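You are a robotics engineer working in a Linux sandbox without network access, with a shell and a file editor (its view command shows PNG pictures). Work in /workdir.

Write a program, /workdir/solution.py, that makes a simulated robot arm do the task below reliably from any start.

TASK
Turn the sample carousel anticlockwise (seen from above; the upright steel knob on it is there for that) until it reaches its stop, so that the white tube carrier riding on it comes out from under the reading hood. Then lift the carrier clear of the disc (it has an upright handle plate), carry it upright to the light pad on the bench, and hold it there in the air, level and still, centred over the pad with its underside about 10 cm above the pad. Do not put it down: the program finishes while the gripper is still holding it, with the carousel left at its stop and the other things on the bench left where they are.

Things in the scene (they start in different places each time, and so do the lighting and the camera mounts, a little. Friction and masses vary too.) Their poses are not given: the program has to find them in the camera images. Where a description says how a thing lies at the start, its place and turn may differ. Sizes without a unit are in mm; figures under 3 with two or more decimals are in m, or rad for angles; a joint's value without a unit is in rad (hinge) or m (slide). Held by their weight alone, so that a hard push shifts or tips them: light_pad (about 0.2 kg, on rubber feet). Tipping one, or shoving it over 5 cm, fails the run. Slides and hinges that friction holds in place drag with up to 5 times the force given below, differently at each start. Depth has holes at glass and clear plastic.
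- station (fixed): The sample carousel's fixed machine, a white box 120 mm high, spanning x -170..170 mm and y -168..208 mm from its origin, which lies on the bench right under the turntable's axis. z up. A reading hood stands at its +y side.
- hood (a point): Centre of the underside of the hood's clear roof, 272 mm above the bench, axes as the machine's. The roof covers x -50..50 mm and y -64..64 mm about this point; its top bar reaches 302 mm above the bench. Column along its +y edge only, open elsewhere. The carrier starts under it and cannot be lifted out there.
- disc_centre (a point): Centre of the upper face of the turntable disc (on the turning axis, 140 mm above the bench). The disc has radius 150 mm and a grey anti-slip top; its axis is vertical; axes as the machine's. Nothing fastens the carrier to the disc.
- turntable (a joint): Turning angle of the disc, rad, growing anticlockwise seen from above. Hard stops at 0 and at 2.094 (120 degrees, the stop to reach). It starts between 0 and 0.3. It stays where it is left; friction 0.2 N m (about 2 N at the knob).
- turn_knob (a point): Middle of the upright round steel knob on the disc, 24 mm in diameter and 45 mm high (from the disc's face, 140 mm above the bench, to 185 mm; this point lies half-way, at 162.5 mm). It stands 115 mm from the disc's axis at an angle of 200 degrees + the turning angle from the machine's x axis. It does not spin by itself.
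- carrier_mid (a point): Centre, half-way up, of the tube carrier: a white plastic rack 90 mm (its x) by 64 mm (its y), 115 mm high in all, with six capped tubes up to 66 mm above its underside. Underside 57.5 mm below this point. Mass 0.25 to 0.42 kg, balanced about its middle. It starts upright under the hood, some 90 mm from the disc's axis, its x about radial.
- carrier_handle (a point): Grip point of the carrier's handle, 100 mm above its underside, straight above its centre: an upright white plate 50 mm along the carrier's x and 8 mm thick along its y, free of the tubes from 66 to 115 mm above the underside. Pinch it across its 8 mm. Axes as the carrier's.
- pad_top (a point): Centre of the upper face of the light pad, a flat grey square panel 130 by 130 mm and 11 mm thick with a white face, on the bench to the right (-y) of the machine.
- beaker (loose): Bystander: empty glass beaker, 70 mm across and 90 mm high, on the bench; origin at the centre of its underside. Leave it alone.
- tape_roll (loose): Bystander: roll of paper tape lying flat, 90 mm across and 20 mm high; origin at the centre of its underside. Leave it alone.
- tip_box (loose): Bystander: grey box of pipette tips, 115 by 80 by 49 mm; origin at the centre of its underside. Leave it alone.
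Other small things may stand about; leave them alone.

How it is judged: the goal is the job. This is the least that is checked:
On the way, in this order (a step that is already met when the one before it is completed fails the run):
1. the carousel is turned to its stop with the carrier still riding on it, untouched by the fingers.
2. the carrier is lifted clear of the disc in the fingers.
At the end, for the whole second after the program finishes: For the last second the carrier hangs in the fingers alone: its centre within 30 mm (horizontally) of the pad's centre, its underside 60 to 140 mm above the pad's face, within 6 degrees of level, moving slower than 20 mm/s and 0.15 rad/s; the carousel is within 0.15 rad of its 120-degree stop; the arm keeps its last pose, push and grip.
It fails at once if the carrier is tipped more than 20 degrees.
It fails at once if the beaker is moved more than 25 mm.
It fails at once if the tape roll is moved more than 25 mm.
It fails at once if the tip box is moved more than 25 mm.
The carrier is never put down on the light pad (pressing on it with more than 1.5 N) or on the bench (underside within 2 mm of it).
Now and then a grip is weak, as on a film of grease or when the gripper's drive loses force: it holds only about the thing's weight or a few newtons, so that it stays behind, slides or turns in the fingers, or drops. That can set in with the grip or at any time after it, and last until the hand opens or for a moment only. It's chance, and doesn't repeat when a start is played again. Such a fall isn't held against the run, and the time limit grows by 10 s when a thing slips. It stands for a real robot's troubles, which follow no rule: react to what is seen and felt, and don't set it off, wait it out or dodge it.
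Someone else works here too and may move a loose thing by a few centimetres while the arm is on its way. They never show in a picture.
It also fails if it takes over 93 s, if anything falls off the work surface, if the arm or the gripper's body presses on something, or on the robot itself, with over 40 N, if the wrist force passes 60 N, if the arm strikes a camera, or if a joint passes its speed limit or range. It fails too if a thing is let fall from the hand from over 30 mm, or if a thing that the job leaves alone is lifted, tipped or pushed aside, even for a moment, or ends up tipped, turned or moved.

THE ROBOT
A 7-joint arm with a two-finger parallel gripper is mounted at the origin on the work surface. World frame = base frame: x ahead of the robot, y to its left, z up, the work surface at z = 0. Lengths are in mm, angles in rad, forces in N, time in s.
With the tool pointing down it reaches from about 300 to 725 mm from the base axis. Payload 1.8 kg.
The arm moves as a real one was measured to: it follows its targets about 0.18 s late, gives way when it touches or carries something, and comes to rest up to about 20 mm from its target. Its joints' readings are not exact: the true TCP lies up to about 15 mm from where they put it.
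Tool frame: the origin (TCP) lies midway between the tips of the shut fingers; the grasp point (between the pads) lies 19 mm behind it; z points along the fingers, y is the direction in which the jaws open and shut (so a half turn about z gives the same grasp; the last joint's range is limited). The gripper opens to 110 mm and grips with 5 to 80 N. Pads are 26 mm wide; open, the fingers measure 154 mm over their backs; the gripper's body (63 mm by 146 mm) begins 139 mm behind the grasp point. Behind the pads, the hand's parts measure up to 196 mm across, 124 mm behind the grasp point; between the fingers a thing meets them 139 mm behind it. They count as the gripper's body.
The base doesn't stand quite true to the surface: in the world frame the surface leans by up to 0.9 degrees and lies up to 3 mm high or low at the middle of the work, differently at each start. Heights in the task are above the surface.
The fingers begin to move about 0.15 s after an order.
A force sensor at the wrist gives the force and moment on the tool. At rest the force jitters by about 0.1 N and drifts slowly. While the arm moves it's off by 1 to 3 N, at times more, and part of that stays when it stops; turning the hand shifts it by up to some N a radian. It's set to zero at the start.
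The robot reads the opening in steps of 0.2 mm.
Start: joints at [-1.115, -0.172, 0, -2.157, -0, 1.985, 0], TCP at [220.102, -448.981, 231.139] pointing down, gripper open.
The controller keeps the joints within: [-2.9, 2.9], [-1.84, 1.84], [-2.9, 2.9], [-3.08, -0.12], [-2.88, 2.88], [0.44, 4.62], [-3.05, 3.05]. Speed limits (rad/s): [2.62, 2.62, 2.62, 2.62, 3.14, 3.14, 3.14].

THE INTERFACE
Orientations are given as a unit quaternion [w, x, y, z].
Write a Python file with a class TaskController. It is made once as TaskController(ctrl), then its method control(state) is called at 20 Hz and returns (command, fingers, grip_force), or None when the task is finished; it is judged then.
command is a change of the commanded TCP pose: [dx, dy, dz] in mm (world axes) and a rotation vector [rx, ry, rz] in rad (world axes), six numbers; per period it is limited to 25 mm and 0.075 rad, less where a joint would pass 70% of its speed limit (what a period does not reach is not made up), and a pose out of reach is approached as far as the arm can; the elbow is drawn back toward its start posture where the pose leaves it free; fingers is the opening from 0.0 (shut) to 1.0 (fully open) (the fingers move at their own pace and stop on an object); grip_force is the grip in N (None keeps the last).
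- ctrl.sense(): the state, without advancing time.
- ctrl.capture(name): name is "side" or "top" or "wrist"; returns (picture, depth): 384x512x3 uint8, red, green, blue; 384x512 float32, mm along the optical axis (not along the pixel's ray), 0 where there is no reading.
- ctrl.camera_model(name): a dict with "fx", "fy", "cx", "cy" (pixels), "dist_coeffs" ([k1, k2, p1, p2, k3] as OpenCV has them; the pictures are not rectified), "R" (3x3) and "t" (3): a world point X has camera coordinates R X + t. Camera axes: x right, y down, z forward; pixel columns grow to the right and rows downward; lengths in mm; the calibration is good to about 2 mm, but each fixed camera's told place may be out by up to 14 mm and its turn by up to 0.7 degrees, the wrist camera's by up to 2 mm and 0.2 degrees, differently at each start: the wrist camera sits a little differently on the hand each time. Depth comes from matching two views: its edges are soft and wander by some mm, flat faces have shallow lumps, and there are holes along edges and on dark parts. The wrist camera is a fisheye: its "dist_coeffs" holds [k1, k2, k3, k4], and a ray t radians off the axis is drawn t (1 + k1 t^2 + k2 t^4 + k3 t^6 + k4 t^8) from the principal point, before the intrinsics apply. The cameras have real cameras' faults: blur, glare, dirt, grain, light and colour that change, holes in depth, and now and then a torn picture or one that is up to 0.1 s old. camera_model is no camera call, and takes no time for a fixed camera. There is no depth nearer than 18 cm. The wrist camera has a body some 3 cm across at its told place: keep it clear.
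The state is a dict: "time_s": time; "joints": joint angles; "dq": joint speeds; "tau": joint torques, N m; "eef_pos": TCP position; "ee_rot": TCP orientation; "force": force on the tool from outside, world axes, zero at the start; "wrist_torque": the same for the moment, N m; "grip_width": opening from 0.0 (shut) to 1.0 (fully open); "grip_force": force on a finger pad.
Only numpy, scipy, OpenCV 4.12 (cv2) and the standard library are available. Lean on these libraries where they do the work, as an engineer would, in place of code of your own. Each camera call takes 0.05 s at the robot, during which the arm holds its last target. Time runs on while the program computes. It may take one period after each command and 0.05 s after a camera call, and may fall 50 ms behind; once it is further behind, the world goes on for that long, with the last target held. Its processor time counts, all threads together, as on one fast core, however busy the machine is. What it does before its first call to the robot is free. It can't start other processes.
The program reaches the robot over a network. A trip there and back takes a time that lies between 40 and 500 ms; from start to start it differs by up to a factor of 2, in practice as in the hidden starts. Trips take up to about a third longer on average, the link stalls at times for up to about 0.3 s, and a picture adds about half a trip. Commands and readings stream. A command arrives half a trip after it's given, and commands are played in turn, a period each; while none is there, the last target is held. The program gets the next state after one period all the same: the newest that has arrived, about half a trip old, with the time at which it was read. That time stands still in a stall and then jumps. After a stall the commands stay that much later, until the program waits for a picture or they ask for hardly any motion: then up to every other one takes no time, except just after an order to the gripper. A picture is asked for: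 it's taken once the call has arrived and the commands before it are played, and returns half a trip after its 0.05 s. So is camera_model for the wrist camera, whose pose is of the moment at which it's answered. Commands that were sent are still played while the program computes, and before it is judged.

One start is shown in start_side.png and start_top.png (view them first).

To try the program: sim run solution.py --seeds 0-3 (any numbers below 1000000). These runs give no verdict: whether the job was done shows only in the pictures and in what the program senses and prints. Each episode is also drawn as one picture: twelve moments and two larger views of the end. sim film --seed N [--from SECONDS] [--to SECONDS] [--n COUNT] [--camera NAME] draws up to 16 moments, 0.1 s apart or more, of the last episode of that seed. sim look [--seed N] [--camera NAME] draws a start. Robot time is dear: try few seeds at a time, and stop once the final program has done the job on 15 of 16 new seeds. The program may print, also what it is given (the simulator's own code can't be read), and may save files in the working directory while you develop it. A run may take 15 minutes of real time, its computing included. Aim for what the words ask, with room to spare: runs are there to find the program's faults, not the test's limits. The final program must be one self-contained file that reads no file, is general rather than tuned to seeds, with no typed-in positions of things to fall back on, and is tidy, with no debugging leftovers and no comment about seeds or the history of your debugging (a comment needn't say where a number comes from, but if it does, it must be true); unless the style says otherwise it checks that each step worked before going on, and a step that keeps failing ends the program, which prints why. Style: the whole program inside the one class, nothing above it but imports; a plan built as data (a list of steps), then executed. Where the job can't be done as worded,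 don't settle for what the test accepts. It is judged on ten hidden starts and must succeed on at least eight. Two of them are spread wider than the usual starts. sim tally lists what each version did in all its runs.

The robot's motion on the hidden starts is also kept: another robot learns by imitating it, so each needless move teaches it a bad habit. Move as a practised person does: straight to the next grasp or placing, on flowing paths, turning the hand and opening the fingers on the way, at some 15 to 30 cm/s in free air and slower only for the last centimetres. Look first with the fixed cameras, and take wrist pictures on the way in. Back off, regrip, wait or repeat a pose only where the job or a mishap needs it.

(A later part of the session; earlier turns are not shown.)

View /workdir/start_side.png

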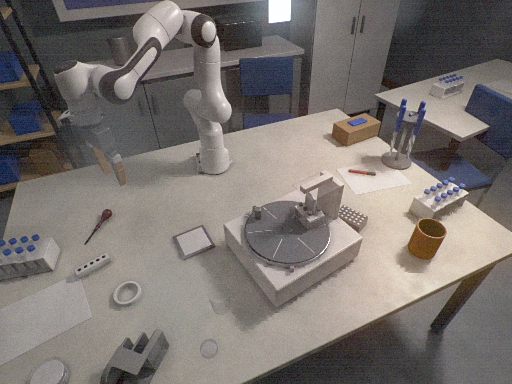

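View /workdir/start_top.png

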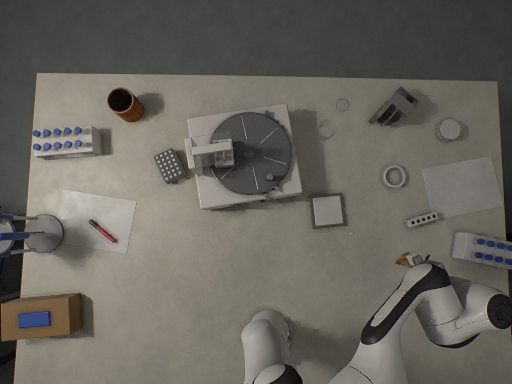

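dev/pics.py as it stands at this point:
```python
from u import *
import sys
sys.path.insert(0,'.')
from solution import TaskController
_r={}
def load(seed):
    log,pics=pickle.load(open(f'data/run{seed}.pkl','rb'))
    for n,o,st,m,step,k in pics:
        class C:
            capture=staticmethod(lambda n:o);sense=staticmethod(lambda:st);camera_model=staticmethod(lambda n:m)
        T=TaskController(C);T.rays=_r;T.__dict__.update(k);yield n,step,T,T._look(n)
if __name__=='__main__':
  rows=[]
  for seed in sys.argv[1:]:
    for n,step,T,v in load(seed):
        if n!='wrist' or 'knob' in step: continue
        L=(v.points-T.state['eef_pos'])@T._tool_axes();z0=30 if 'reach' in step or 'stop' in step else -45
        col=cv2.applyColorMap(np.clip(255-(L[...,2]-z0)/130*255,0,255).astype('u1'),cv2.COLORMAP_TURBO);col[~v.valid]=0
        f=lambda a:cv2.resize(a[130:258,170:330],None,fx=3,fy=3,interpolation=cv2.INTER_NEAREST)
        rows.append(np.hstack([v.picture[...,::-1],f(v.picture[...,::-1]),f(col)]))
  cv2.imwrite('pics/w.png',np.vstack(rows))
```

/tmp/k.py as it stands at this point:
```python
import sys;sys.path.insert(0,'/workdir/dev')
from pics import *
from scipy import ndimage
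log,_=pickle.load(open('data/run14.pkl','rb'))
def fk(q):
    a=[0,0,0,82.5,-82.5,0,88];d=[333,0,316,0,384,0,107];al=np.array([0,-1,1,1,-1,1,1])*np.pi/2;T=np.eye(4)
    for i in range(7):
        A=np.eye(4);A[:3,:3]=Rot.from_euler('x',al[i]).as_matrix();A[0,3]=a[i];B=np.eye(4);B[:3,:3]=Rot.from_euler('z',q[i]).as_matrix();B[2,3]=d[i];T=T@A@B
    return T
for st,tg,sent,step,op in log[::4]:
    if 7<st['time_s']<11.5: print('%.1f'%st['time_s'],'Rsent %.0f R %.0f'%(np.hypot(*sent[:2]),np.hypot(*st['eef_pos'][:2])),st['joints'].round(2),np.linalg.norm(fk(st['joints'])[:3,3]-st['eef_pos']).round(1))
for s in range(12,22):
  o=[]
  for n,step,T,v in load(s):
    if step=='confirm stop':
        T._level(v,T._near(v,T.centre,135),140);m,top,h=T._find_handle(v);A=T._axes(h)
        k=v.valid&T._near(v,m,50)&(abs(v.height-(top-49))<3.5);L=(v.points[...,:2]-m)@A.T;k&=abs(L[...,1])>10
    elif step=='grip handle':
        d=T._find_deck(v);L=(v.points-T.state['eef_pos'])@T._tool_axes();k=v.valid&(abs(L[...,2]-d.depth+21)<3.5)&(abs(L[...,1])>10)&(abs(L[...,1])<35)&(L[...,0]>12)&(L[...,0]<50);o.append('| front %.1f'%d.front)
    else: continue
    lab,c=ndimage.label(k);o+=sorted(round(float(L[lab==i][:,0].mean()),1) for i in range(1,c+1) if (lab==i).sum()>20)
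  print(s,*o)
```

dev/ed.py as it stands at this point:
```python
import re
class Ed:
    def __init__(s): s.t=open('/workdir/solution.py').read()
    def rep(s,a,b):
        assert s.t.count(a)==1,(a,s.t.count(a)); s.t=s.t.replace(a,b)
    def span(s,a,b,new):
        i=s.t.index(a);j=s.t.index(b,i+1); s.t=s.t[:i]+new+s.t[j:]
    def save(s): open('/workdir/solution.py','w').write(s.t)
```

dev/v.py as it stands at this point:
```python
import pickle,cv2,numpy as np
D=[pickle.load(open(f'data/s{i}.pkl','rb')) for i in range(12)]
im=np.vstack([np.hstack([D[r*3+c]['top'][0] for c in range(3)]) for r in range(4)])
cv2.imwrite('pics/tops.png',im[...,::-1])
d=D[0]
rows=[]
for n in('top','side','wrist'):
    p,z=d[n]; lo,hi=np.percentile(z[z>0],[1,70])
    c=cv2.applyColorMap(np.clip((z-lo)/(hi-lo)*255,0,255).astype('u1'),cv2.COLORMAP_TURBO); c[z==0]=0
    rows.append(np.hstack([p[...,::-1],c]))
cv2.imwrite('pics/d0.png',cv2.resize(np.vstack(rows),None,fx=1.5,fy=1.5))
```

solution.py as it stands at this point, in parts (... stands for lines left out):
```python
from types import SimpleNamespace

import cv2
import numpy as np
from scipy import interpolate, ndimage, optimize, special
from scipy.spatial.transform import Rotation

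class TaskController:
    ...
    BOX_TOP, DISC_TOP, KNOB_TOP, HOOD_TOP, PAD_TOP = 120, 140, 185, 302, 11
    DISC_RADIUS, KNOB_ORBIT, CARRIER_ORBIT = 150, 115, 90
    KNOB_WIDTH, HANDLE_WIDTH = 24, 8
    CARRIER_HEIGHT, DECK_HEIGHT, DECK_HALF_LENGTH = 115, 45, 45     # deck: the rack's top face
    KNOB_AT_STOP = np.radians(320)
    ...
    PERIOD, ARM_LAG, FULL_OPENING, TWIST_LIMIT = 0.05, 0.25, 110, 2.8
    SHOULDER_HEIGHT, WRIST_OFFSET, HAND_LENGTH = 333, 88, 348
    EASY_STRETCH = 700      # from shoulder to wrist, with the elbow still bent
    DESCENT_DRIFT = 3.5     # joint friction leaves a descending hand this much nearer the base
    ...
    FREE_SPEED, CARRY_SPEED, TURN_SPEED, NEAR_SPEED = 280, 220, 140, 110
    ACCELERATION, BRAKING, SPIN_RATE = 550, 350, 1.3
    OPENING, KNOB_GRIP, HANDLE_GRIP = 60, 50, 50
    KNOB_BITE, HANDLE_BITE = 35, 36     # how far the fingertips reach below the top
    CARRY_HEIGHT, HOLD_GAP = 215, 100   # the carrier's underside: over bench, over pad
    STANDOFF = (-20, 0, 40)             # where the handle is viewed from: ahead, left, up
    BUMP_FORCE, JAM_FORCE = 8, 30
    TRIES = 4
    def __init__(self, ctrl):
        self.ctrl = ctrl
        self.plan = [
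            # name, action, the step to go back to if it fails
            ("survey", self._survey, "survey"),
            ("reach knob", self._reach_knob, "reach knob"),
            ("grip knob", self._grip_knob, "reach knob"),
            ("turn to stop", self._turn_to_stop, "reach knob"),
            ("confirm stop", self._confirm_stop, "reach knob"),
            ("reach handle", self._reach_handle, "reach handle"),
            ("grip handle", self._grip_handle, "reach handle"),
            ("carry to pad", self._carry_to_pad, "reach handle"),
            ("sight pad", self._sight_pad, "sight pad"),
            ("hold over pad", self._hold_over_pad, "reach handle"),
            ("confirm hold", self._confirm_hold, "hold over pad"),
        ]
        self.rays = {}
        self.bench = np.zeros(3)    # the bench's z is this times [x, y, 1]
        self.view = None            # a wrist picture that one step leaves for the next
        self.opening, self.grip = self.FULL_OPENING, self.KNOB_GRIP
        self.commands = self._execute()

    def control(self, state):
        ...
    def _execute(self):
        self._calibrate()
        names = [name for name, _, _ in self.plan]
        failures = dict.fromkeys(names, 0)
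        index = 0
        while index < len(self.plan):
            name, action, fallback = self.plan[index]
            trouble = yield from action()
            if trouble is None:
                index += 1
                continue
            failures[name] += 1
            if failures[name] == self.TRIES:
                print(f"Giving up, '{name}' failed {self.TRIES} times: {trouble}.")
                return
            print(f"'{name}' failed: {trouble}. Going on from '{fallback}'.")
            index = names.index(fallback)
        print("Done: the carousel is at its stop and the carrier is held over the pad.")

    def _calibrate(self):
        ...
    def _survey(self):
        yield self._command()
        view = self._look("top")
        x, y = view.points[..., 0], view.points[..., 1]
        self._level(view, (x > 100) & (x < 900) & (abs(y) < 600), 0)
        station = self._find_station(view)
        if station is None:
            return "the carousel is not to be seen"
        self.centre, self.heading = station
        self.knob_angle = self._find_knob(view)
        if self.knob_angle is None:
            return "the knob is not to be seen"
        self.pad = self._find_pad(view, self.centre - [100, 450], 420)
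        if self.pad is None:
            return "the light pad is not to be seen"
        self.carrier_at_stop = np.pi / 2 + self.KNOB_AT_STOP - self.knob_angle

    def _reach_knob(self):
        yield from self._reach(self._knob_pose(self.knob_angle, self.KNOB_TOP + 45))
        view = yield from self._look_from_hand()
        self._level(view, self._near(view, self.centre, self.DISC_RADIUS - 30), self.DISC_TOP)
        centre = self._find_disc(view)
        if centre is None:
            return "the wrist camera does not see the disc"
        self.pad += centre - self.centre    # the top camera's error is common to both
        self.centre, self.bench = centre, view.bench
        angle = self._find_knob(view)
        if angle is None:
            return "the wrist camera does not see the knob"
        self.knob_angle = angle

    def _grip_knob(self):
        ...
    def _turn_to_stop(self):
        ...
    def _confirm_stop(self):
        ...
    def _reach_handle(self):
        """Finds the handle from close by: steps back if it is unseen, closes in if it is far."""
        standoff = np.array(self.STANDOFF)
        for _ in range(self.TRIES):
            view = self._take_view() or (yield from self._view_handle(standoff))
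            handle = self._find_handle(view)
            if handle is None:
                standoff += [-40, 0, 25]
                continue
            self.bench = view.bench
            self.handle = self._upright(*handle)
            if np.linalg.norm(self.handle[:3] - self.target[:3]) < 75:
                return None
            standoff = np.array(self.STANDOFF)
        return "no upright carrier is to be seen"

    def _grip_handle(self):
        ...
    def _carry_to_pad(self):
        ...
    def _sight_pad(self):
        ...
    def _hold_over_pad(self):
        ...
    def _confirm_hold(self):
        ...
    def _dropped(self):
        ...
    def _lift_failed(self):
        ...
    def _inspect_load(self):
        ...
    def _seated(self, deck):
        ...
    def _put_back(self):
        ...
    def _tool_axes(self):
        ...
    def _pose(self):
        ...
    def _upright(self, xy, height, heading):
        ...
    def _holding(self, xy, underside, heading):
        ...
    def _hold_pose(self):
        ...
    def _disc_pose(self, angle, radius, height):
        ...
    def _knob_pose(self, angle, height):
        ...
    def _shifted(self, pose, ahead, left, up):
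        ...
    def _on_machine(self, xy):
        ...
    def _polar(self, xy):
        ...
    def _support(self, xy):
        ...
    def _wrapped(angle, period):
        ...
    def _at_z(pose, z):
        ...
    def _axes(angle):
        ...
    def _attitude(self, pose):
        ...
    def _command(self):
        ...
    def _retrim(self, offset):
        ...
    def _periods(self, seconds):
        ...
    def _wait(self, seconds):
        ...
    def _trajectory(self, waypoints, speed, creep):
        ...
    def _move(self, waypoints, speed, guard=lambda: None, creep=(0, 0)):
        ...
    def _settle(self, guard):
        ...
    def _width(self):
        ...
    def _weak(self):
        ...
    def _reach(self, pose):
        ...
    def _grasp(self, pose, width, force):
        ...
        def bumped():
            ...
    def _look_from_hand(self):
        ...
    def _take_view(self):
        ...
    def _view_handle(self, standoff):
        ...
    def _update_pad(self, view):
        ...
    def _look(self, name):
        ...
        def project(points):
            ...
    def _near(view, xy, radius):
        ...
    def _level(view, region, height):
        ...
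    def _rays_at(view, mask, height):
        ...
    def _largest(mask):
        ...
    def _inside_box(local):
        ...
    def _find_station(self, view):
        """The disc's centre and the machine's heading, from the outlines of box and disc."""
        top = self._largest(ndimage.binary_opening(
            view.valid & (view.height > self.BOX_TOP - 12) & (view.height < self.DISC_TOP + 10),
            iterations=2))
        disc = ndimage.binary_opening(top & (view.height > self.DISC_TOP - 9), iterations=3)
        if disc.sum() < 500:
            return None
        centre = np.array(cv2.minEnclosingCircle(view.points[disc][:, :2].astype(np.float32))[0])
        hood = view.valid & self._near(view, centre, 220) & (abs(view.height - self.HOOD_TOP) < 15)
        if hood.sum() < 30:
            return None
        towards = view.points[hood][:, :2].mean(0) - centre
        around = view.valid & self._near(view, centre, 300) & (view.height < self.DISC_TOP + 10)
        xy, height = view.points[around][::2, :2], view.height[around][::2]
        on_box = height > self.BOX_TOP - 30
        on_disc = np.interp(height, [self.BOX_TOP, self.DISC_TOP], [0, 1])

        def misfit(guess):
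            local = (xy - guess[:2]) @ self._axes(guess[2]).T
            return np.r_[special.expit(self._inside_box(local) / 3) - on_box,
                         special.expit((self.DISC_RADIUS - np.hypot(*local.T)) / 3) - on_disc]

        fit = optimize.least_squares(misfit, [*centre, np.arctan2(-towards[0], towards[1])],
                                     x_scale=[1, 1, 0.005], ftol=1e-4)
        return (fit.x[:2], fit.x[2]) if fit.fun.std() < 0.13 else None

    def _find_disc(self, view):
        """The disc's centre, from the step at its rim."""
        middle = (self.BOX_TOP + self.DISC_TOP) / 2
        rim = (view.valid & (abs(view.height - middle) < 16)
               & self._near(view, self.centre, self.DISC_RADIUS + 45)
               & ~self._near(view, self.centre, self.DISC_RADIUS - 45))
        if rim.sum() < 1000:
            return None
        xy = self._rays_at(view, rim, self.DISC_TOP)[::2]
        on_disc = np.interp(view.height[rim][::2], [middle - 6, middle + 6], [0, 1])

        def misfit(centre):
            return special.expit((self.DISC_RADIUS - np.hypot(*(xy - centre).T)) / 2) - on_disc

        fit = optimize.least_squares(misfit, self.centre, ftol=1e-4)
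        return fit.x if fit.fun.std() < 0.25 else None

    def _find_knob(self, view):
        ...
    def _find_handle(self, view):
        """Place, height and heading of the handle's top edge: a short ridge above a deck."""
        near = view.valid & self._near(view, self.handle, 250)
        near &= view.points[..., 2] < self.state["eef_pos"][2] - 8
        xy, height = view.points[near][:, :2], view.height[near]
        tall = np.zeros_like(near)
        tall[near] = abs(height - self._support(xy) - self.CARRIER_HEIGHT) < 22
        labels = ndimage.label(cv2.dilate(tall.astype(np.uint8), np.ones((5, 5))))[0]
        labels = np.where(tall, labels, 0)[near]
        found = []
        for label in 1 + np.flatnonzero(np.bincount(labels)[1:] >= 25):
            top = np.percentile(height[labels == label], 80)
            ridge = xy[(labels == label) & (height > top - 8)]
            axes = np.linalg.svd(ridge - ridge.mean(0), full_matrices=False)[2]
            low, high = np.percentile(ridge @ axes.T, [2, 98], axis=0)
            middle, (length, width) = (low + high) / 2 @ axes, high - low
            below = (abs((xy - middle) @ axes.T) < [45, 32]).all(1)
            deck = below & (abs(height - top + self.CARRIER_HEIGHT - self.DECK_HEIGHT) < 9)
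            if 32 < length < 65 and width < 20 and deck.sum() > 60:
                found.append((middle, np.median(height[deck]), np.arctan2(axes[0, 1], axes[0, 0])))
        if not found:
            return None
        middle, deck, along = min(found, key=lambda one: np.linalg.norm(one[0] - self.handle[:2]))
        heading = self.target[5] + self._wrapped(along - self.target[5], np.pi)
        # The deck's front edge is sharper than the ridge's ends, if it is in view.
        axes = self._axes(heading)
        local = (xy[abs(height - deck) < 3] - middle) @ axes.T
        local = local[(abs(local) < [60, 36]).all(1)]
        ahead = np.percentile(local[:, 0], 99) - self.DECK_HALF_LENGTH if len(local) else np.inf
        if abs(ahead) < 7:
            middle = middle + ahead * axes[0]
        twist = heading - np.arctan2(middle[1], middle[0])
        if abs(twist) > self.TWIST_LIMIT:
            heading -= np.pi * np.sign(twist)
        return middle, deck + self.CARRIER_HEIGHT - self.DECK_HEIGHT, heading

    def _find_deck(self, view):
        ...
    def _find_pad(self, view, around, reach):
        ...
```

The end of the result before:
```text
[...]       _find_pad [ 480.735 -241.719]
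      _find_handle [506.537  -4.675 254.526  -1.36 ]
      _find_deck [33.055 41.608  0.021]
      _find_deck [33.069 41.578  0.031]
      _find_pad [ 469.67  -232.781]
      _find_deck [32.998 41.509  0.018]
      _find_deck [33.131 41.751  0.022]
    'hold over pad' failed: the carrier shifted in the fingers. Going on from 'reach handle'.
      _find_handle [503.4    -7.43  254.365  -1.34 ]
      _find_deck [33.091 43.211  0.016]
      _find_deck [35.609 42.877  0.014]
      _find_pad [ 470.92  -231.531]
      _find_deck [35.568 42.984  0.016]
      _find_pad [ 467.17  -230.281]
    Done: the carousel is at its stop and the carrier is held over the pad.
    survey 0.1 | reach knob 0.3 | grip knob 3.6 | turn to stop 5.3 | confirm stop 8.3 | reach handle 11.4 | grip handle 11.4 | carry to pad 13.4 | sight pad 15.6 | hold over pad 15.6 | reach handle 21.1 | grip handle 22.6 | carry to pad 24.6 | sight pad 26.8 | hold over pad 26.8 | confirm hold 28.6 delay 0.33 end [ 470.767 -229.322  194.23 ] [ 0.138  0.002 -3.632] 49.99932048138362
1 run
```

```bash
cd /workdir; cat > /tmp/k.py <<'E'
import sys;sys.path.insert(0,'/workdir/dev')
from pics import *
rows=[]
for s,m in((2,3),(5,2)):
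  for n,step,T,v in [x for x in load(s) if x[1]=='reach handle'][:m]:
    print(s,T.state['eef_pos'],T.handle)
    col=cv2.applyColorMap(np.clip(v.points[...,2]/150*255,0,255).astype('u1'),cv2.COLORMAP_TURBO);col[~v.valid]=0
    f=lambda a:cv2.resize(a[130:258,170:330],None,fx=3,fy=3,interpolation=cv2.INTER_NEAREST)
    rows.append(np.hstack([v.picture[...,::-1],f(v.picture[...,::-1]),f(col)]))
cv2.imwrite('pics/w.png',np.vstack(rows))
E
python3 /tmp/k.py
```

View /workdir/pics/w.png

```text
2 [ 436.757 -310.636  301.584] [ 431.019 -323.685  264.828   -0.012   -0.021   -1.626]
2 [ 438.785 -271.337  326.927] [ 431.019 -323.685  264.828   -0.012   -0.021   -1.626]
2 [ 439.952 -232.434  352.023] [ 431.019 -323.685  264.828   -0.012   -0.021   -1.626]
5 [ 449.466 -345.212  294.827] [ 453.841 -359.164  258.221   -0.017   -0.002   -1.103]
5 [ 431.82  -309.929  320.424] [ 453.841 -359.164  258.221   -0.017   -0.002   -1.103]
```

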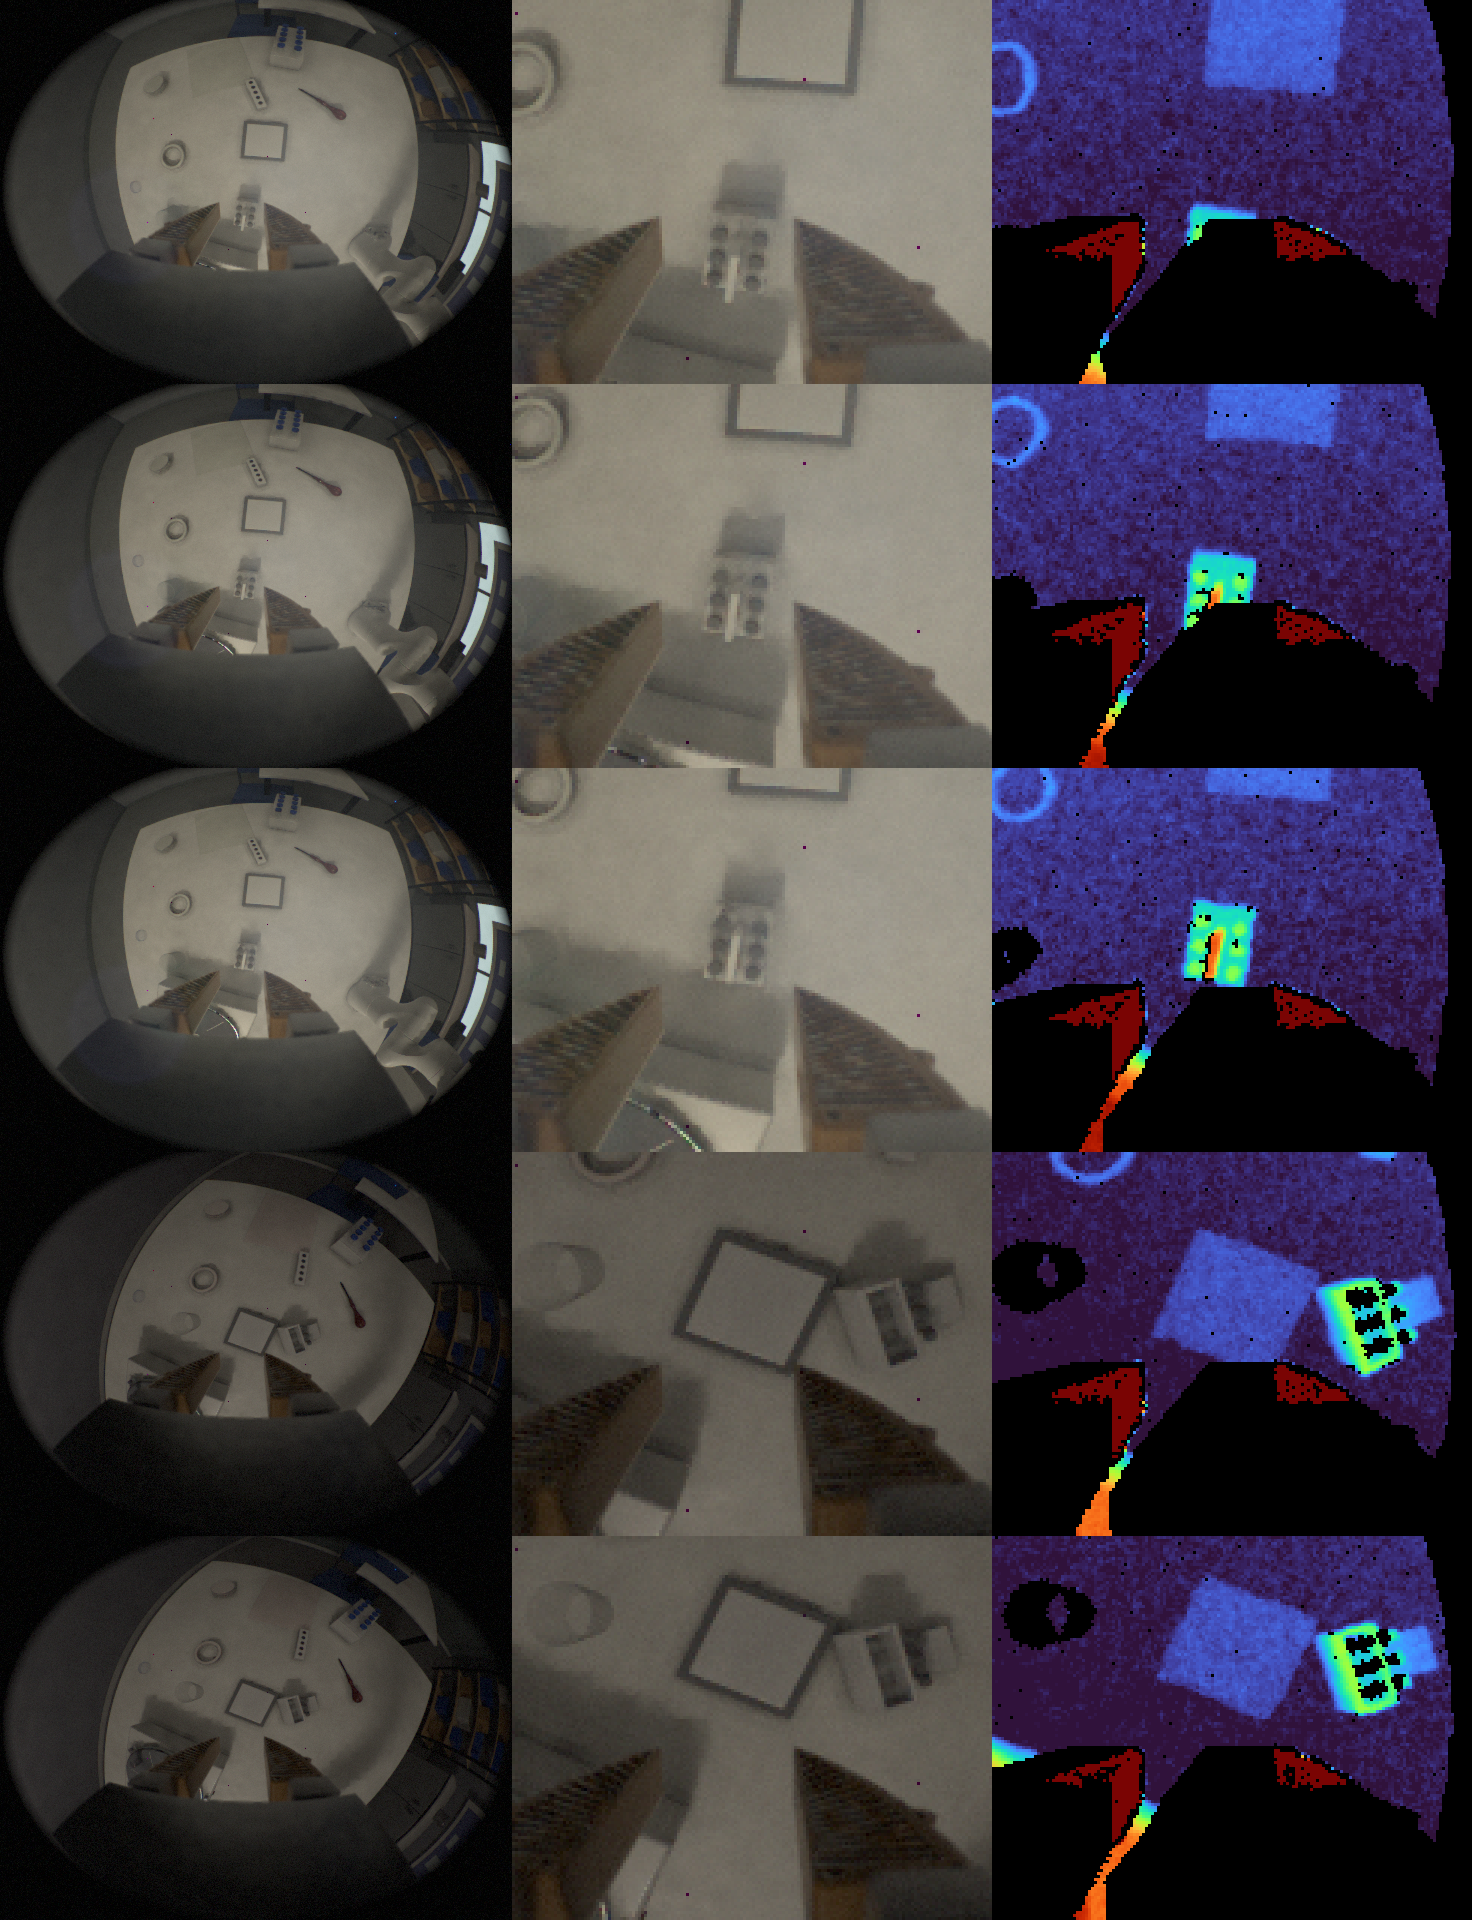

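```bash
cd /workdir; cat > /tmp/e6.py <<'E'
import sys;sys.path.insert(0,'/workdir/dev')
from ed import Ed
e=Ed()
e.span("            # name, action","        self.rays = {}",'''            # name, action, the step to go on from if it fails, how often it may be tried
            ("survey", self._survey, "survey", 6),
            ("reach knob", self._reach_knob, "reach knob", 4),
            ("grip knob", self._grip_knob, "reach knob", 4),
            ("turn to stop", self._turn_to_stop, "reach knob", 4),
            ("confirm stop", self._confirm_stop, "reach knob", 3),
            ("reach handle", self._reach_handle, None, 1),
            ("grip handle", self._grip_handle, "reach handle", 4),
            ("carry to pad", self._carry_to_pad, "reach handle", 4),
            ("sight pad", self._sight_pad, "sight pad", 4),
            ("hold over pad", self._hold_over_pad, "reach handle", 3),
            ("confirm hold", self._confirm_hold, "hold over pad", 6),
        ]
        self.fixed_cameras = cycle(["top", "side"])
''')
e.rep("from types","from itertools import cycle\nfrom types")
e.rep("    TRIES = 4\n","")
e.rep("[name for name, _, _ in self.plan]","[step[0] for step in self.plan]")
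e.rep("name, action, fallback =","name, action, fallback, tries =")
e.rep("== self.TRIES","== tries")
e.rep("""f"Giving up, '{name}' failed {self.TRIES} times: {trouble}.\"""","""f"Giving up at '{name}': {trouble}.\"""")
e.rep("range(self.TRIES)","range(5)")
e.rep("[-40, 0, 25]","[-50, 0, 25]")
e.rep('self._look("top")','self._look(next(self.fixed_cameras))')
e.rep("the top camera's error","the fixed camera's error")
e.rep("fit.fun.std() < 0.13","fit.fun.std() < 0.25")
e.rep("abs(ahead) < 7","abs(ahead) < 11")
e.rep('''        angle = self._find_knob(view)
        if angle is None:
            return "the wrist camera does not see the knob"
        self.knob_angle = angle
''','''        self.knob_angle = self._find_knob(view) or self.knob_angle
''')
e.save()
E
python3 /tmp/e6.py; cat > /tmp/k.py <<'E'
import sys;sys.path.insert(0,'/workdir/dev')
from pics import *
for i in range(12):
    d=pickle.load(open(f'data/s{i}.pkl','rb'))
    class C:
        capture=staticmethod(lambda n:d[n]);sense=staticmethod(lambda:d['state']);camera_model=staticmethod(lambda n:d[n+'_m'])
    T=TaskController(C);T._calibrate();o=[]
    for k in range(2):
        g=T._survey();next(g)
        try: next(g)
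        except StopIteration as s: o.append(s.value or np.r_[T.centre,T.heading,T.knob_angle,T.pad].round(2))
    print(i,*o)
E
python3 /tmp/k.py; awk 'length>100{print FILENAME":"FNR": "length}' solution.py; sed -n 1,470p solution.py
```

```text
0 [ 602.51   16.54   -0.68    3.76  568.76 -367.21] [ 584.61   17.54   -0.66    3.77  563.36 -368.71]
1 [ 595.44  212.84    0.5     3.58  334.19 -278.41] [ 600.79  194.39    0.49    3.68  344.54 -301.86]
2 [ 654.21   96.94   -0.33    3.66  410.46 -424.31] [ 651.08  102.88   -0.32    3.68  419.83 -420.87]
3 [ 592.03   14.05   -0.33    3.46  480.78 -239.7 ] [ 592.71   31.16   -0.33    3.54  488.96 -227.59]
4 [ 522.92   87.44   -0.16    3.66  441.67 -321.31] the light pad is not to be seen
5 [ 586.38   49.39    0.06    3.5   450.13 -331.86] [ 575.76   50.55    0.07    3.6   449.51 -338.2 ]
6 [ 533.39   40.75    0.21    3.76  382.14 -288.  ] [ 535.11   60.93    0.2     3.87  388.86 -267.82]
7 [ 575.95  116.95   -0.39    3.59  499.7  -319.3 ] [ 566.57  120.74   -0.38    3.6   497.82 -318.01]
8 [ 614.18  209.08   -0.06    3.75  585.43 -302.17] [ 602.69  208.34   -0.04    3.82  586.44 -307.91]
9 [ 597.33  134.71    0.06    3.72  516.08 -251.54] [ 567.55  136.84    0.07    3.8   496.3  -254.41]
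10 [ 622.15   68.48   -0.12    3.66  465.9  -287.77] [ 610.46   84.12   -0.1     3.72  466.71 -277.13]
11 [ 521.67   31.48   -0.76    3.53  432.92 -434.77] [ 538.28   23.25   -0.74    3.48  464.53 -443.  ]
solution.py:346: 106
solution.py:533: 101
solution.py:680: 102
from itertools import cycle
from types import SimpleNamespace

import cv2
import numpy as np
from scipy import interpolate, ndimage, optimize, special
from scipy.spatial.transform import Rotation


class TaskController:
    """Turns the carousel to its stop, then holds the tube carrier over the light pad.

    Units are mm, rad, N and s. A pose is [x, y, z, lean about x, lean about y, heading of
    the tool's x] with the tool pointing down. Heights are above the bench. Each step of
    the plan is a generator of commands that returns None, or the reason why it failed.
    """

    # The scene.
    BOX_TOP, DISC_TOP, KNOB_TOP, HOOD_TOP, PAD_TOP = 120, 140, 185, 302, 11
    DISC_RADIUS, KNOB_ORBIT, CARRIER_ORBIT = 150, 115, 90
    KNOB_WIDTH, HANDLE_WIDTH = 24, 8
    CARRIER_HEIGHT, DECK_HEIGHT, DECK_HALF_LENGTH = 115, 45, 45     # deck: the rack's top face
    KNOB_AT_STOP = np.radians(320)

    # The robot.
    PERIOD, ARM_LAG, FULL_OPENING, TWIST_LIMIT = 0.05, 0.25, 110, 2.8
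    SHOULDER_HEIGHT, WRIST_OFFSET, HAND_LENGTH = 333, 88, 348
    EASY_STRETCH = 700      # from shoulder to wrist, with the elbow still bent
    DESCENT_DRIFT = 3.5     # joint friction leaves a descending hand this much nearer the base

    # Choices.
    FREE_SPEED, CARRY_SPEED, TURN_SPEED, NEAR_SPEED = 280, 220, 140, 110
    ACCELERATION, BRAKING, SPIN_RATE = 550, 350, 1.3
    OPENING, KNOB_GRIP, HANDLE_GRIP = 60, 50, 50
    KNOB_BITE, HANDLE_BITE = 35, 36     # how far the fingertips reach below the top
    CARRY_HEIGHT, HOLD_GAP = 215, 100   # the carrier's underside: over bench, over pad
    STANDOFF = (-20, 0, 40)             # where the handle is viewed from: ahead, left, up
    BUMP_FORCE, JAM_FORCE = 8, 30

    def __init__(self, ctrl):
        self.ctrl = ctrl
        self.plan = [
            # name, action, the step to go on from if it fails, how often it may be tried
            ("survey", self._survey, "survey", 6),
            ("reach knob", self._reach_knob, "reach knob", 4),
            ("grip knob", self._grip_knob, "reach knob", 4),
            ("turn to stop", self._turn_to_stop, "reach knob", 4),
            ("confirm stop", self._confirm_stop, "reach knob", 3),
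            ("reach handle", self._reach_handle, None, 1),
            ("grip handle", self._grip_handle, "reach handle", 4),
            ("carry to pad", self._carry_to_pad, "reach handle", 4),
            ("sight pad", self._sight_pad, "sight pad", 4),
            ("hold over pad", self._hold_over_pad, "reach handle", 3),
            ("confirm hold", self._confirm_hold, "hold over pad", 6),
        ]
        self.fixed_cameras = cycle(["top", "side"])
        self.rays = {}
        self.bench = np.zeros(3)    # the bench's z is this times [x, y, 1]
        self.view = None            # a wrist picture that one step leaves for the next
        self.opening, self.grip = self.FULL_OPENING, self.KNOB_GRIP
        self.commands = self._execute()

    def control(self, state):
        self.state = state
        return next(self.commands, None)

    def _execute(self):
        self._calibrate()
        names = [step[0] for step in self.plan]
        failures = dict.fromkeys(names, 0)
        index = 0
        while index < len(self.plan):
            name, action, fallback, tries = self.plan[index]
            trouble = yield from action()
            if trouble is None:
                index += 1
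                continue
            failures[name] += 1
            if failures[name] == tries:
                print(f"Giving up at '{name}': {trouble}.")
                return
            print(f"'{name}' failed: {trouble}. Going on from '{fallback}'.")
            index = names.index(fallback)
        print("Done: the carousel is at its stop and the carrier is held over the pad.")

    def _calibrate(self):
        """Notes the start pose, the link's round trip and the camera's seat on the hand."""
        self.ctrl.camera_model("wrist")     # starts the state's clock, for timing the next call
        asked = self.ctrl.sense()["time_s"]
        model = self.ctrl.camera_model("wrist")
        self.state = self.ctrl.sense()
        self.delay = self.ARM_LAG + np.clip(self.state["time_s"] - asked, 0.05, 0.65)
        self.wrist_model = dict(model, R=model["R"] @ self._tool_axes(),
                                t=model["t"] + model["R"] @ self.state["eef_pos"])
        self.target = self._pose()
        self.sent = self.target.copy()
        self.trim = np.zeros(6)

    # ------------------------------------------------------------------ steps

    def _survey(self):
        yield self._command()
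        view = self._look(next(self.fixed_cameras))
        x, y = view.points[..., 0], view.points[..., 1]
        self._level(view, (x > 100) & (x < 900) & (abs(y) < 600), 0)
        station = self._find_station(view)
        if station is None:
            return "the carousel is not to be seen"
        self.centre, self.heading = station
        self.knob_angle = self._find_knob(view)
        if self.knob_angle is None:
            return "the knob is not to be seen"
        self.pad = self._find_pad(view, self.centre - [100, 450], 420)
        if self.pad is None:
            return "the light pad is not to be seen"
        self.carrier_at_stop = np.pi / 2 + self.KNOB_AT_STOP - self.knob_angle

    def _reach_knob(self):
        yield from self._reach(self._knob_pose(self.knob_angle, self.KNOB_TOP + 45))
        view = yield from self._look_from_hand()
        self._level(view, self._near(view, self.centre, self.DISC_RADIUS - 30), self.DISC_TOP)
        centre = self._find_disc(view)
        if centre is None:
            return "the wrist camera does not see the disc"
        self.pad += centre - self.centre    # the fixed camera's error is common to both
        self.centre, self.bench = centre, view.bench
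        self.knob_angle = self._find_knob(view) or self.knob_angle

    def _grip_knob(self):
        grasp = self._knob_pose(self.knob_angle, self.KNOB_TOP - self.KNOB_BITE)
        return (yield from self._grasp(grasp, self.KNOB_WIDTH, self.KNOB_GRIP))

    def _turn_to_stop(self):
        """Leads the knob round, then presses on slowly until the stop holds the soft arm back."""
        height, overrun = self.KNOB_TOP - self.KNOB_BITE, 70
        angles = np.arange(self.KNOB_AT_STOP + 0.15, self.knob_angle + 0.03, -0.06)[::-1]
        arc = [self._knob_pose(angle, height) for angle in angles] or [self.target]
        beyond = [self._shifted(arc[-1], ahead, 0, 0) for ahead in np.linspace(7, overrun, 10)]
        creep = (overrun + 7, 26 / (0.3 + self.delay))
        gripped, trail = self._width(), []
        trouble = "the stop was not felt"
        for pose in self._trajectory(arc + beyond, self.TURN_SPEED, creep):
            self.target = pose
            yield self._command()
            if self._width() < gripped - 5:
                self.knob_angle -= 0.1
                return "the knob slipped out of the fingers"
            now = self.state["time_s"]
            self.knob_angle = self._polar(self.state["eef_pos"][:2])[1]
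            trail.append((now, self.knob_angle))
            advance = self.KNOB_ORBIT * (self.knob_angle - np.interp(now - 0.3, *zip(*trail)))
            stalled = advance < 0.6 and now > trail[0][0] + self.delay + 0.4
            if stalled and -0.06 < self.knob_angle - self.KNOB_AT_STOP < 0.15:
                trouble = None
                break
            if np.linalg.norm(self.state["force"]) > self.JAM_FORCE:
                trouble = "the carousel jammed"
                break
        # Ease off, so that the hand does not spring forward when it opens.
        self._retrim(0)
        eased = np.r_[self._knob_pose(self.knob_angle + 0.02, height)[:3], self.target[3:]]
        for pose in np.linspace(self.target, eased, 5)[1:]:
            self.target = pose
            yield self._command()
        return trouble

    def _confirm_stop(self):
        """Moves over to where the carrier has ridden to, and sees from there where the knob is."""
        self.handle = self.home = self._disc_pose(self.carrier_at_stop, self.CARRIER_ORBIT,
                                                  self.DISC_TOP + self.CARRIER_HEIGHT)
        view = yield from self._view_handle(self.STANDOFF)
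        angle = self._find_knob(view)
        if angle is not None and angle < self.KNOB_AT_STOP - 0.09:
            self.knob_angle = angle
            return "the carousel stands short of its stop"
        self.view = view

    def _reach_handle(self):
        """Finds the handle from close by: steps back if it is unseen, closes in if it is far."""
        standoff = np.array(self.STANDOFF)
        for _ in range(5):
            view = self._take_view() or (yield from self._view_handle(standoff))
            handle = self._find_handle(view)
            if handle is None:
                standoff += [-50, 0, 25]
                continue
            self.bench = view.bench
            self.handle = self._upright(*handle)
            if np.linalg.norm(self.handle[:3] - self.target[:3]) < 75:
                return None
            standoff = np.array(self.STANDOFF)
        return "no upright carrier is to be seen"

    def _grip_handle(self):
        if self._support(self.handle[:2]) == self.DISC_TOP:
            self.home = self.handle
        grasp = self._shifted(self.handle, 0, 0, -self.HANDLE_BITE)
        if trouble := (yield from self._grasp(grasp, self.HANDLE_WIDTH, self.HANDLE_GRIP)):
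            return trouble
        self.seat = self.deck = self._find_deck(self._look("wrist"))
        if self.seat is None or abs(self.seat.front - self.DECK_HALF_LENGTH) > 12:
            return "the grip is not on the middle of the handle"
        if self._weak():
            return "the grip is weak"
        self.last_firm = self.state["time_s"]

    def _carry_to_pad(self):
        """Lifts the carrier and takes it to just short of the pad, where the pad is in view."""
        way = self.pad - self.target[:2]
        distance = np.linalg.norm(way)
        heading = self.target[5]
        if distance > 100:
            bearing = self._wrapped(np.arctan2(way[1], way[0]) - heading, 2 * np.pi)
            heading += bearing - np.clip(bearing, -0.8, 0.5)
        route = self._on_machine(np.linspace(self.target[:2], self.pad, 20))
        over_machine = self._inside_box(route).max() > -70
        underside = self.CARRY_HEIGHT if over_machine else self.PAD_TOP + self.HOLD_GAP
        lookout = self._holding(self.pad - way * min(1, 70 / distance), underside, heading)
        raised = self._at_z(self.target, lookout[2])
        path = [raised, raised + 0.25 * (lookout - raised), lookout]
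        if trouble := (yield from self._move(path, self.CARRY_SPEED, self._lift_failed)):
            return self._dropped() or (yield from self._put_back()) or trouble
        return (yield from self._inspect_load())

    def _sight_pad(self):
        view = self._take_view() or (yield from self._look_from_hand())
        if not self._update_pad(view):
            return "the wrist camera does not see the light pad"

    def _hold_over_pad(self):
        hold = self._hold_pose()
        shortfall = self.target[:3] - self.state["eef_pos"]
        if np.linalg.norm(hold[:3] - self.target[:3]) > 30:
            shortfall[:2] = 0   # the sag under load outlasts a move, the joints' sticking does not
        self._retrim(self.trim[:3] + 0.8 * shortfall)
        path = [self._at_z(hold, max(hold[2], self.target[2])), hold]
        if trouble := (yield from self._move(path, self.CARRY_SPEED, self._dropped)):
            return trouble
        return (yield from self._inspect_load())

    def _confirm_hold(self):
        self._update_pad(self._take_view())
        yield self._command()
        error = self.state["eef_pos"] - self._hold_pose()[:3]
        if np.linalg.norm(error[:2]) > 13 or abs(error[2]) > 15:
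            return f"the carrier is {np.linalg.norm(error):.0f} mm from its place"
        if self.sliding or self._dropped():
            return "the carrier is sliding in the fingers"

    # --------------------------------------------------------- watching the load

    def _dropped(self):
        """Guard while carrying: notes where to look for the carrier if it leaves the fingers."""
        if self._width() > 0.35 * self.HANDLE_WIDTH:
            return None
        self.handle = self._upright(self.state["eef_pos"][:2],
                                    self.DISC_TOP + self.CARRIER_HEIGHT, self.target[5])
        return "the carrier slipped out of the fingers"

    def _lift_failed(self):
        """Guard that also calls off the lift if the grip stays weak while over the disc."""
        if not self._weak():
            self.last_firm = self.state["time_s"]
        elif (self.state["time_s"] > self.last_firm + 0.17
              and self._support(self.state["eef_pos"][:2]) == self.DISC_TOP):
            return "the grip went weak"
        return self._dropped()

    def _inspect_load(self):
        """Checks that the carrier still sits in the fingers as it was gripped."""
        view = yield from self._look_from_hand()
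        deck = self._find_deck(view)
        if not self._seated(deck) and not self._dropped():
            view = self._look("wrist")
            deck = self._find_deck(view)
        if trouble := self._dropped():
            return trouble
        if not self._seated(deck):
            self.deck = deck or self.deck
            return (yield from self._put_back()) or "the carrier shifted in the fingers"
        self.sliding = abs(deck.depth - self.deck.depth) > 1.5
        self.deck, self.view = deck, view

    def _seated(self, deck):
        return (deck is not None and abs(deck.depth - self.seat.depth) < 20
                and abs(deck.pitch - self.seat.pitch) < np.radians(3.5))

    def _put_back(self):
        """Stands the carrier on its place on the disc, to grip it afresh."""
        place = self.handle = self.home
        above = self._holding(place[:2], self.CARRY_HEIGHT + 20, place[5])
        if self._support(self.state["eef_pos"][:2]) == self.DISC_TOP:
            above[2] = self.target[2]
        raised = self._at_z(self.target, above[2])
        path = [raised, raised + 0.2 * (above - raised), above + 0.2 * (raised - above), above,
                self._holding(place[:2], self.DISC_TOP, place[5])]
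        trouble = yield from self._move(path, self.CARRY_SPEED, self._dropped, creep=(40, 50))
        yield from self._wait(self.ARM_LAG)
        return trouble

    # ------------------------------------------------------------------ poses

    def _tool_axes(self):
        return Rotation.from_quat(np.roll(self.state["ee_rot"], -1)).as_matrix()

    def _pose(self):
        """The tool's pose as the joints report it."""
        axes = self._tool_axes()
        return np.r_[self.state["eef_pos"], axes[1, 2], -axes[0, 2],
                     np.arctan2(axes[1, 0], axes[0, 0])]

    def _upright(self, xy, height, heading):
        """The pose at a height over the bench with the tool square to the bench."""
        return np.r_[xy, self.bench @ [*xy, 1] + height, self.bench[1], -self.bench[0], heading]

    def _holding(self, xy, underside, heading):
        """The pose that has the held carrier's underside at a height over the bench."""
        return self._upright(xy, underside + self.DECK_HEIGHT + self.deck.depth, heading)

    def _hold_pose(self):
        return self._holding(self.pad, self.PAD_TOP + self.HOLD_GAP, self.target[5])

    def _disc_pose(self, angle, radius, height):
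        """The pose at an angle from the machine's x, the tool's x pointing the way round."""
        bearing = self.heading + angle
        return self._upright(self.centre + radius * self._axes(bearing)[0], height,
                             bearing - 1.5 * np.pi)

    def _knob_pose(self, angle, height):
        return self._disc_pose(angle, self.KNOB_ORBIT, height)

    def _shifted(self, pose, ahead, left, up):
        return pose + np.r_[[ahead, left] @ self._axes(pose[5]), up, 0, 0, 0]

    def _on_machine(self, xy):
        return (xy - self.centre) @ self._axes(self.heading).T

    def _polar(self, xy):
        """Distance from the disc's axis, and angle (0..2 pi) from the machine's x."""
        x, y = np.moveaxis(self._on_machine(xy), -1, 0)
        return np.hypot(x, y), np.arctan2(y, x) % (2 * np.pi)

    def _support(self, xy):
        """The height of what a thing at a place would stand on: disc, box or bench."""
        local = self._on_machine(xy)
        return np.select([np.linalg.norm(local, axis=-1) < self.DISC_RADIUS, self._inside_box(local) > 0],
                         [self.DISC_TOP, self.BOX_TOP])

    @staticmethod
    def _wrapped(angle, period):
        return (angle + period / 2) % period - period / 2

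    @staticmethod
    def _at_z(pose, z):
        return np.r_[pose[:2], z, pose[3:]]

    @staticmethod
    def _axes(angle):
        return np.array([[np.cos(angle), np.sin(angle)], [-np.sin(angle), np.cos(angle)]])

    def _attitude(self, pose):
        """The tool's turn for a pose; where the arm would overstretch, the hand leans outward."""
        radius = np.linalg.norm(pose[:2])
        stretch = np.hypot(radius - self.WRIST_OFFSET,
                           pose[2] + self.HAND_LENGTH - self.SHOULDER_HEIGHT)
        outward = max(0, stretch - self.EASY_STRETCH) / self.HAND_LENGTH
        lean = pose[3:5] + outward * np.array([pose[1], -pose[0]]) / radius
        return Rotation.from_rotvec([*lean, 0]) * Rotation.from_euler("z", pose[5])

    # ----------------------------------------------------------------- motion

    def _command(self):
        """One period's command, which takes the arm to the target plus its trim."""
        pose = self.target + self.trim
        turn = (self._attitude(pose) * self._attitude(self.sent).inv()).as_rotvec()
        change = np.r_[pose[:3] - self.sent[:3], turn]
        self.sent = pose
        return change, self.opening / self.FULL_OPENING, self.grip

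    def _retrim(self, offset):
        """Sets the trim without a jump: the next move blends it in."""
        self.trim[:3] = offset
        self.target = self.sent - self.trim

    def _periods(self, seconds):
        return int(np.ceil(seconds / self.PERIOD))

    def _wait(self, seconds):
        for _ in range(self._periods(seconds)):
            yield self._command()

    def _trajectory(self, waypoints, speed, creep):
        """A pose for each period, on a smooth path that rounds off the inner waypoints.

        creep is the length and the speed of a slow last stretch.
        """
        corners = np.array([self.target, *waypoints])
        degree = min(2, len(corners) - 1)
        knots = np.pad(np.linspace(0, 1, len(corners) - degree + 1), degree, "edge")
        path = interpolate.BSpline(knots, corners, degree)(np.linspace(0, 1, 200))
        steps = np.diff(path, axis=0)
        lengths = 1e-6 + np.maximum(np.linalg.norm(steps[:, :3], axis=1),
                                    np.linalg.norm(steps[:, 3:], axis=1) * speed / self.SPIN_RATE)
        done = np.r_[0, np.cumsum(lengths)]
        left = done[-1] - done
        squared = [2 * self.ACCELERATION * done, 2 * self.BRAKING * left,
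                   2 * self.BRAKING * np.maximum(left - creep[0], 0) + creep[1] ** 2]
        speeds = np.minimum(speed, np.sqrt(np.min(squared, axis=0)))
        times = np.r_[0, np.cumsum(2 * lengths / (speeds[1:] + speeds[:-1]))]
        ticks = np.arange(-1, self._periods(times[-1]) + 3) * self.PERIOD
        poses = interpolate.interp1d(times, path, axis=0)(np.clip(ticks, 0, times[-1]))
        return ndimage.uniform_filter1d(poses, 5, axis=0, mode="nearest")

    def _move(self, waypoints, speed, guard=lambda: None, creep=(0, 0)):
        """Follows a path; stops early, and returns the reason, if the guard gives one."""
        for pose in self._trajectory(waypoints, speed, creep):
            if trouble := guard():
                return trouble
            self.target = pose
            yield self._command()

    def _settle(self, guard):
        """Lets the arm arrive, and trims away what friction leaves it short of the target."""
        trail, last_change = [], self.state["time_s"]
        for _ in range(self._periods(4 * self.delay + 1.5)):
            if trouble := guard():
                return trouble
            now, error = self.state["time_s"], self.target[:3] - self.state["eef_pos"]
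            if (abs(self._axes(self.target[5]) @ error[:2]) < 3.5).all() and abs(error[2]) < 6:
                return None
            trail = [entry for entry in trail if entry[0] > now - 0.17] + [(now, *error)]
            spread = np.ptp(trail, axis=0)
            if now > last_change + self.delay + 0.1 and spread[0] > 0.1 and spread[1:].max() < 1:
                self.trim[:3] += np.clip(error, -12, 12)
                last_change = now
            yield self._command()
        if np.linalg.norm(error) > 9:
            return "the arm does not get to the grasp"

    def _width(self):
        return self.state["grip_width"] * self.FULL_OPENING

    def _weak(self):
        return self.state["grip_force"] < 0.5 * self.grip

    def _reach(self, pose):
        """Opens the fingers, rises clear of what is between them and sweeps over to a pose."""
        gripping, self.opening = self.opening == 0, self.OPENING
        self._retrim(0)
        if gripping:
            yield from self._wait(0.05)
        if pose[2] > self.target[2]:
            corner = np.r_[self.target[:2], pose[2], (self.target[3:] + pose[3:]) / 2]
        else:
            corner = self._at_z(pose, self.target[2])
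        yield from self._move([corner, pose], self.FREE_SPEED)

    def _grasp(self, pose, width, force):
        """Comes down on a thing of a known width and pinches it."""
        unloaded = self.state["force"]

        def bumped():
            if np.linalg.norm(self.state["force"] - unloaded) > self.BUMP_FORCE:
                return "the fingers bumped into something"

        # An error larger than friction explains is motion that the controller cut short.
        error = self.sent[:3] - self.state["eef_pos"]
        self.sent[:3] -= error - np.clip(error, -11, 11)
        self._retrim(np.r_[self.DESCENT_DRIFT * pose[:2] / np.linalg.norm(pose[:2]), 0])
        above = self._at_z(pose, self.target[2] - 15)
```

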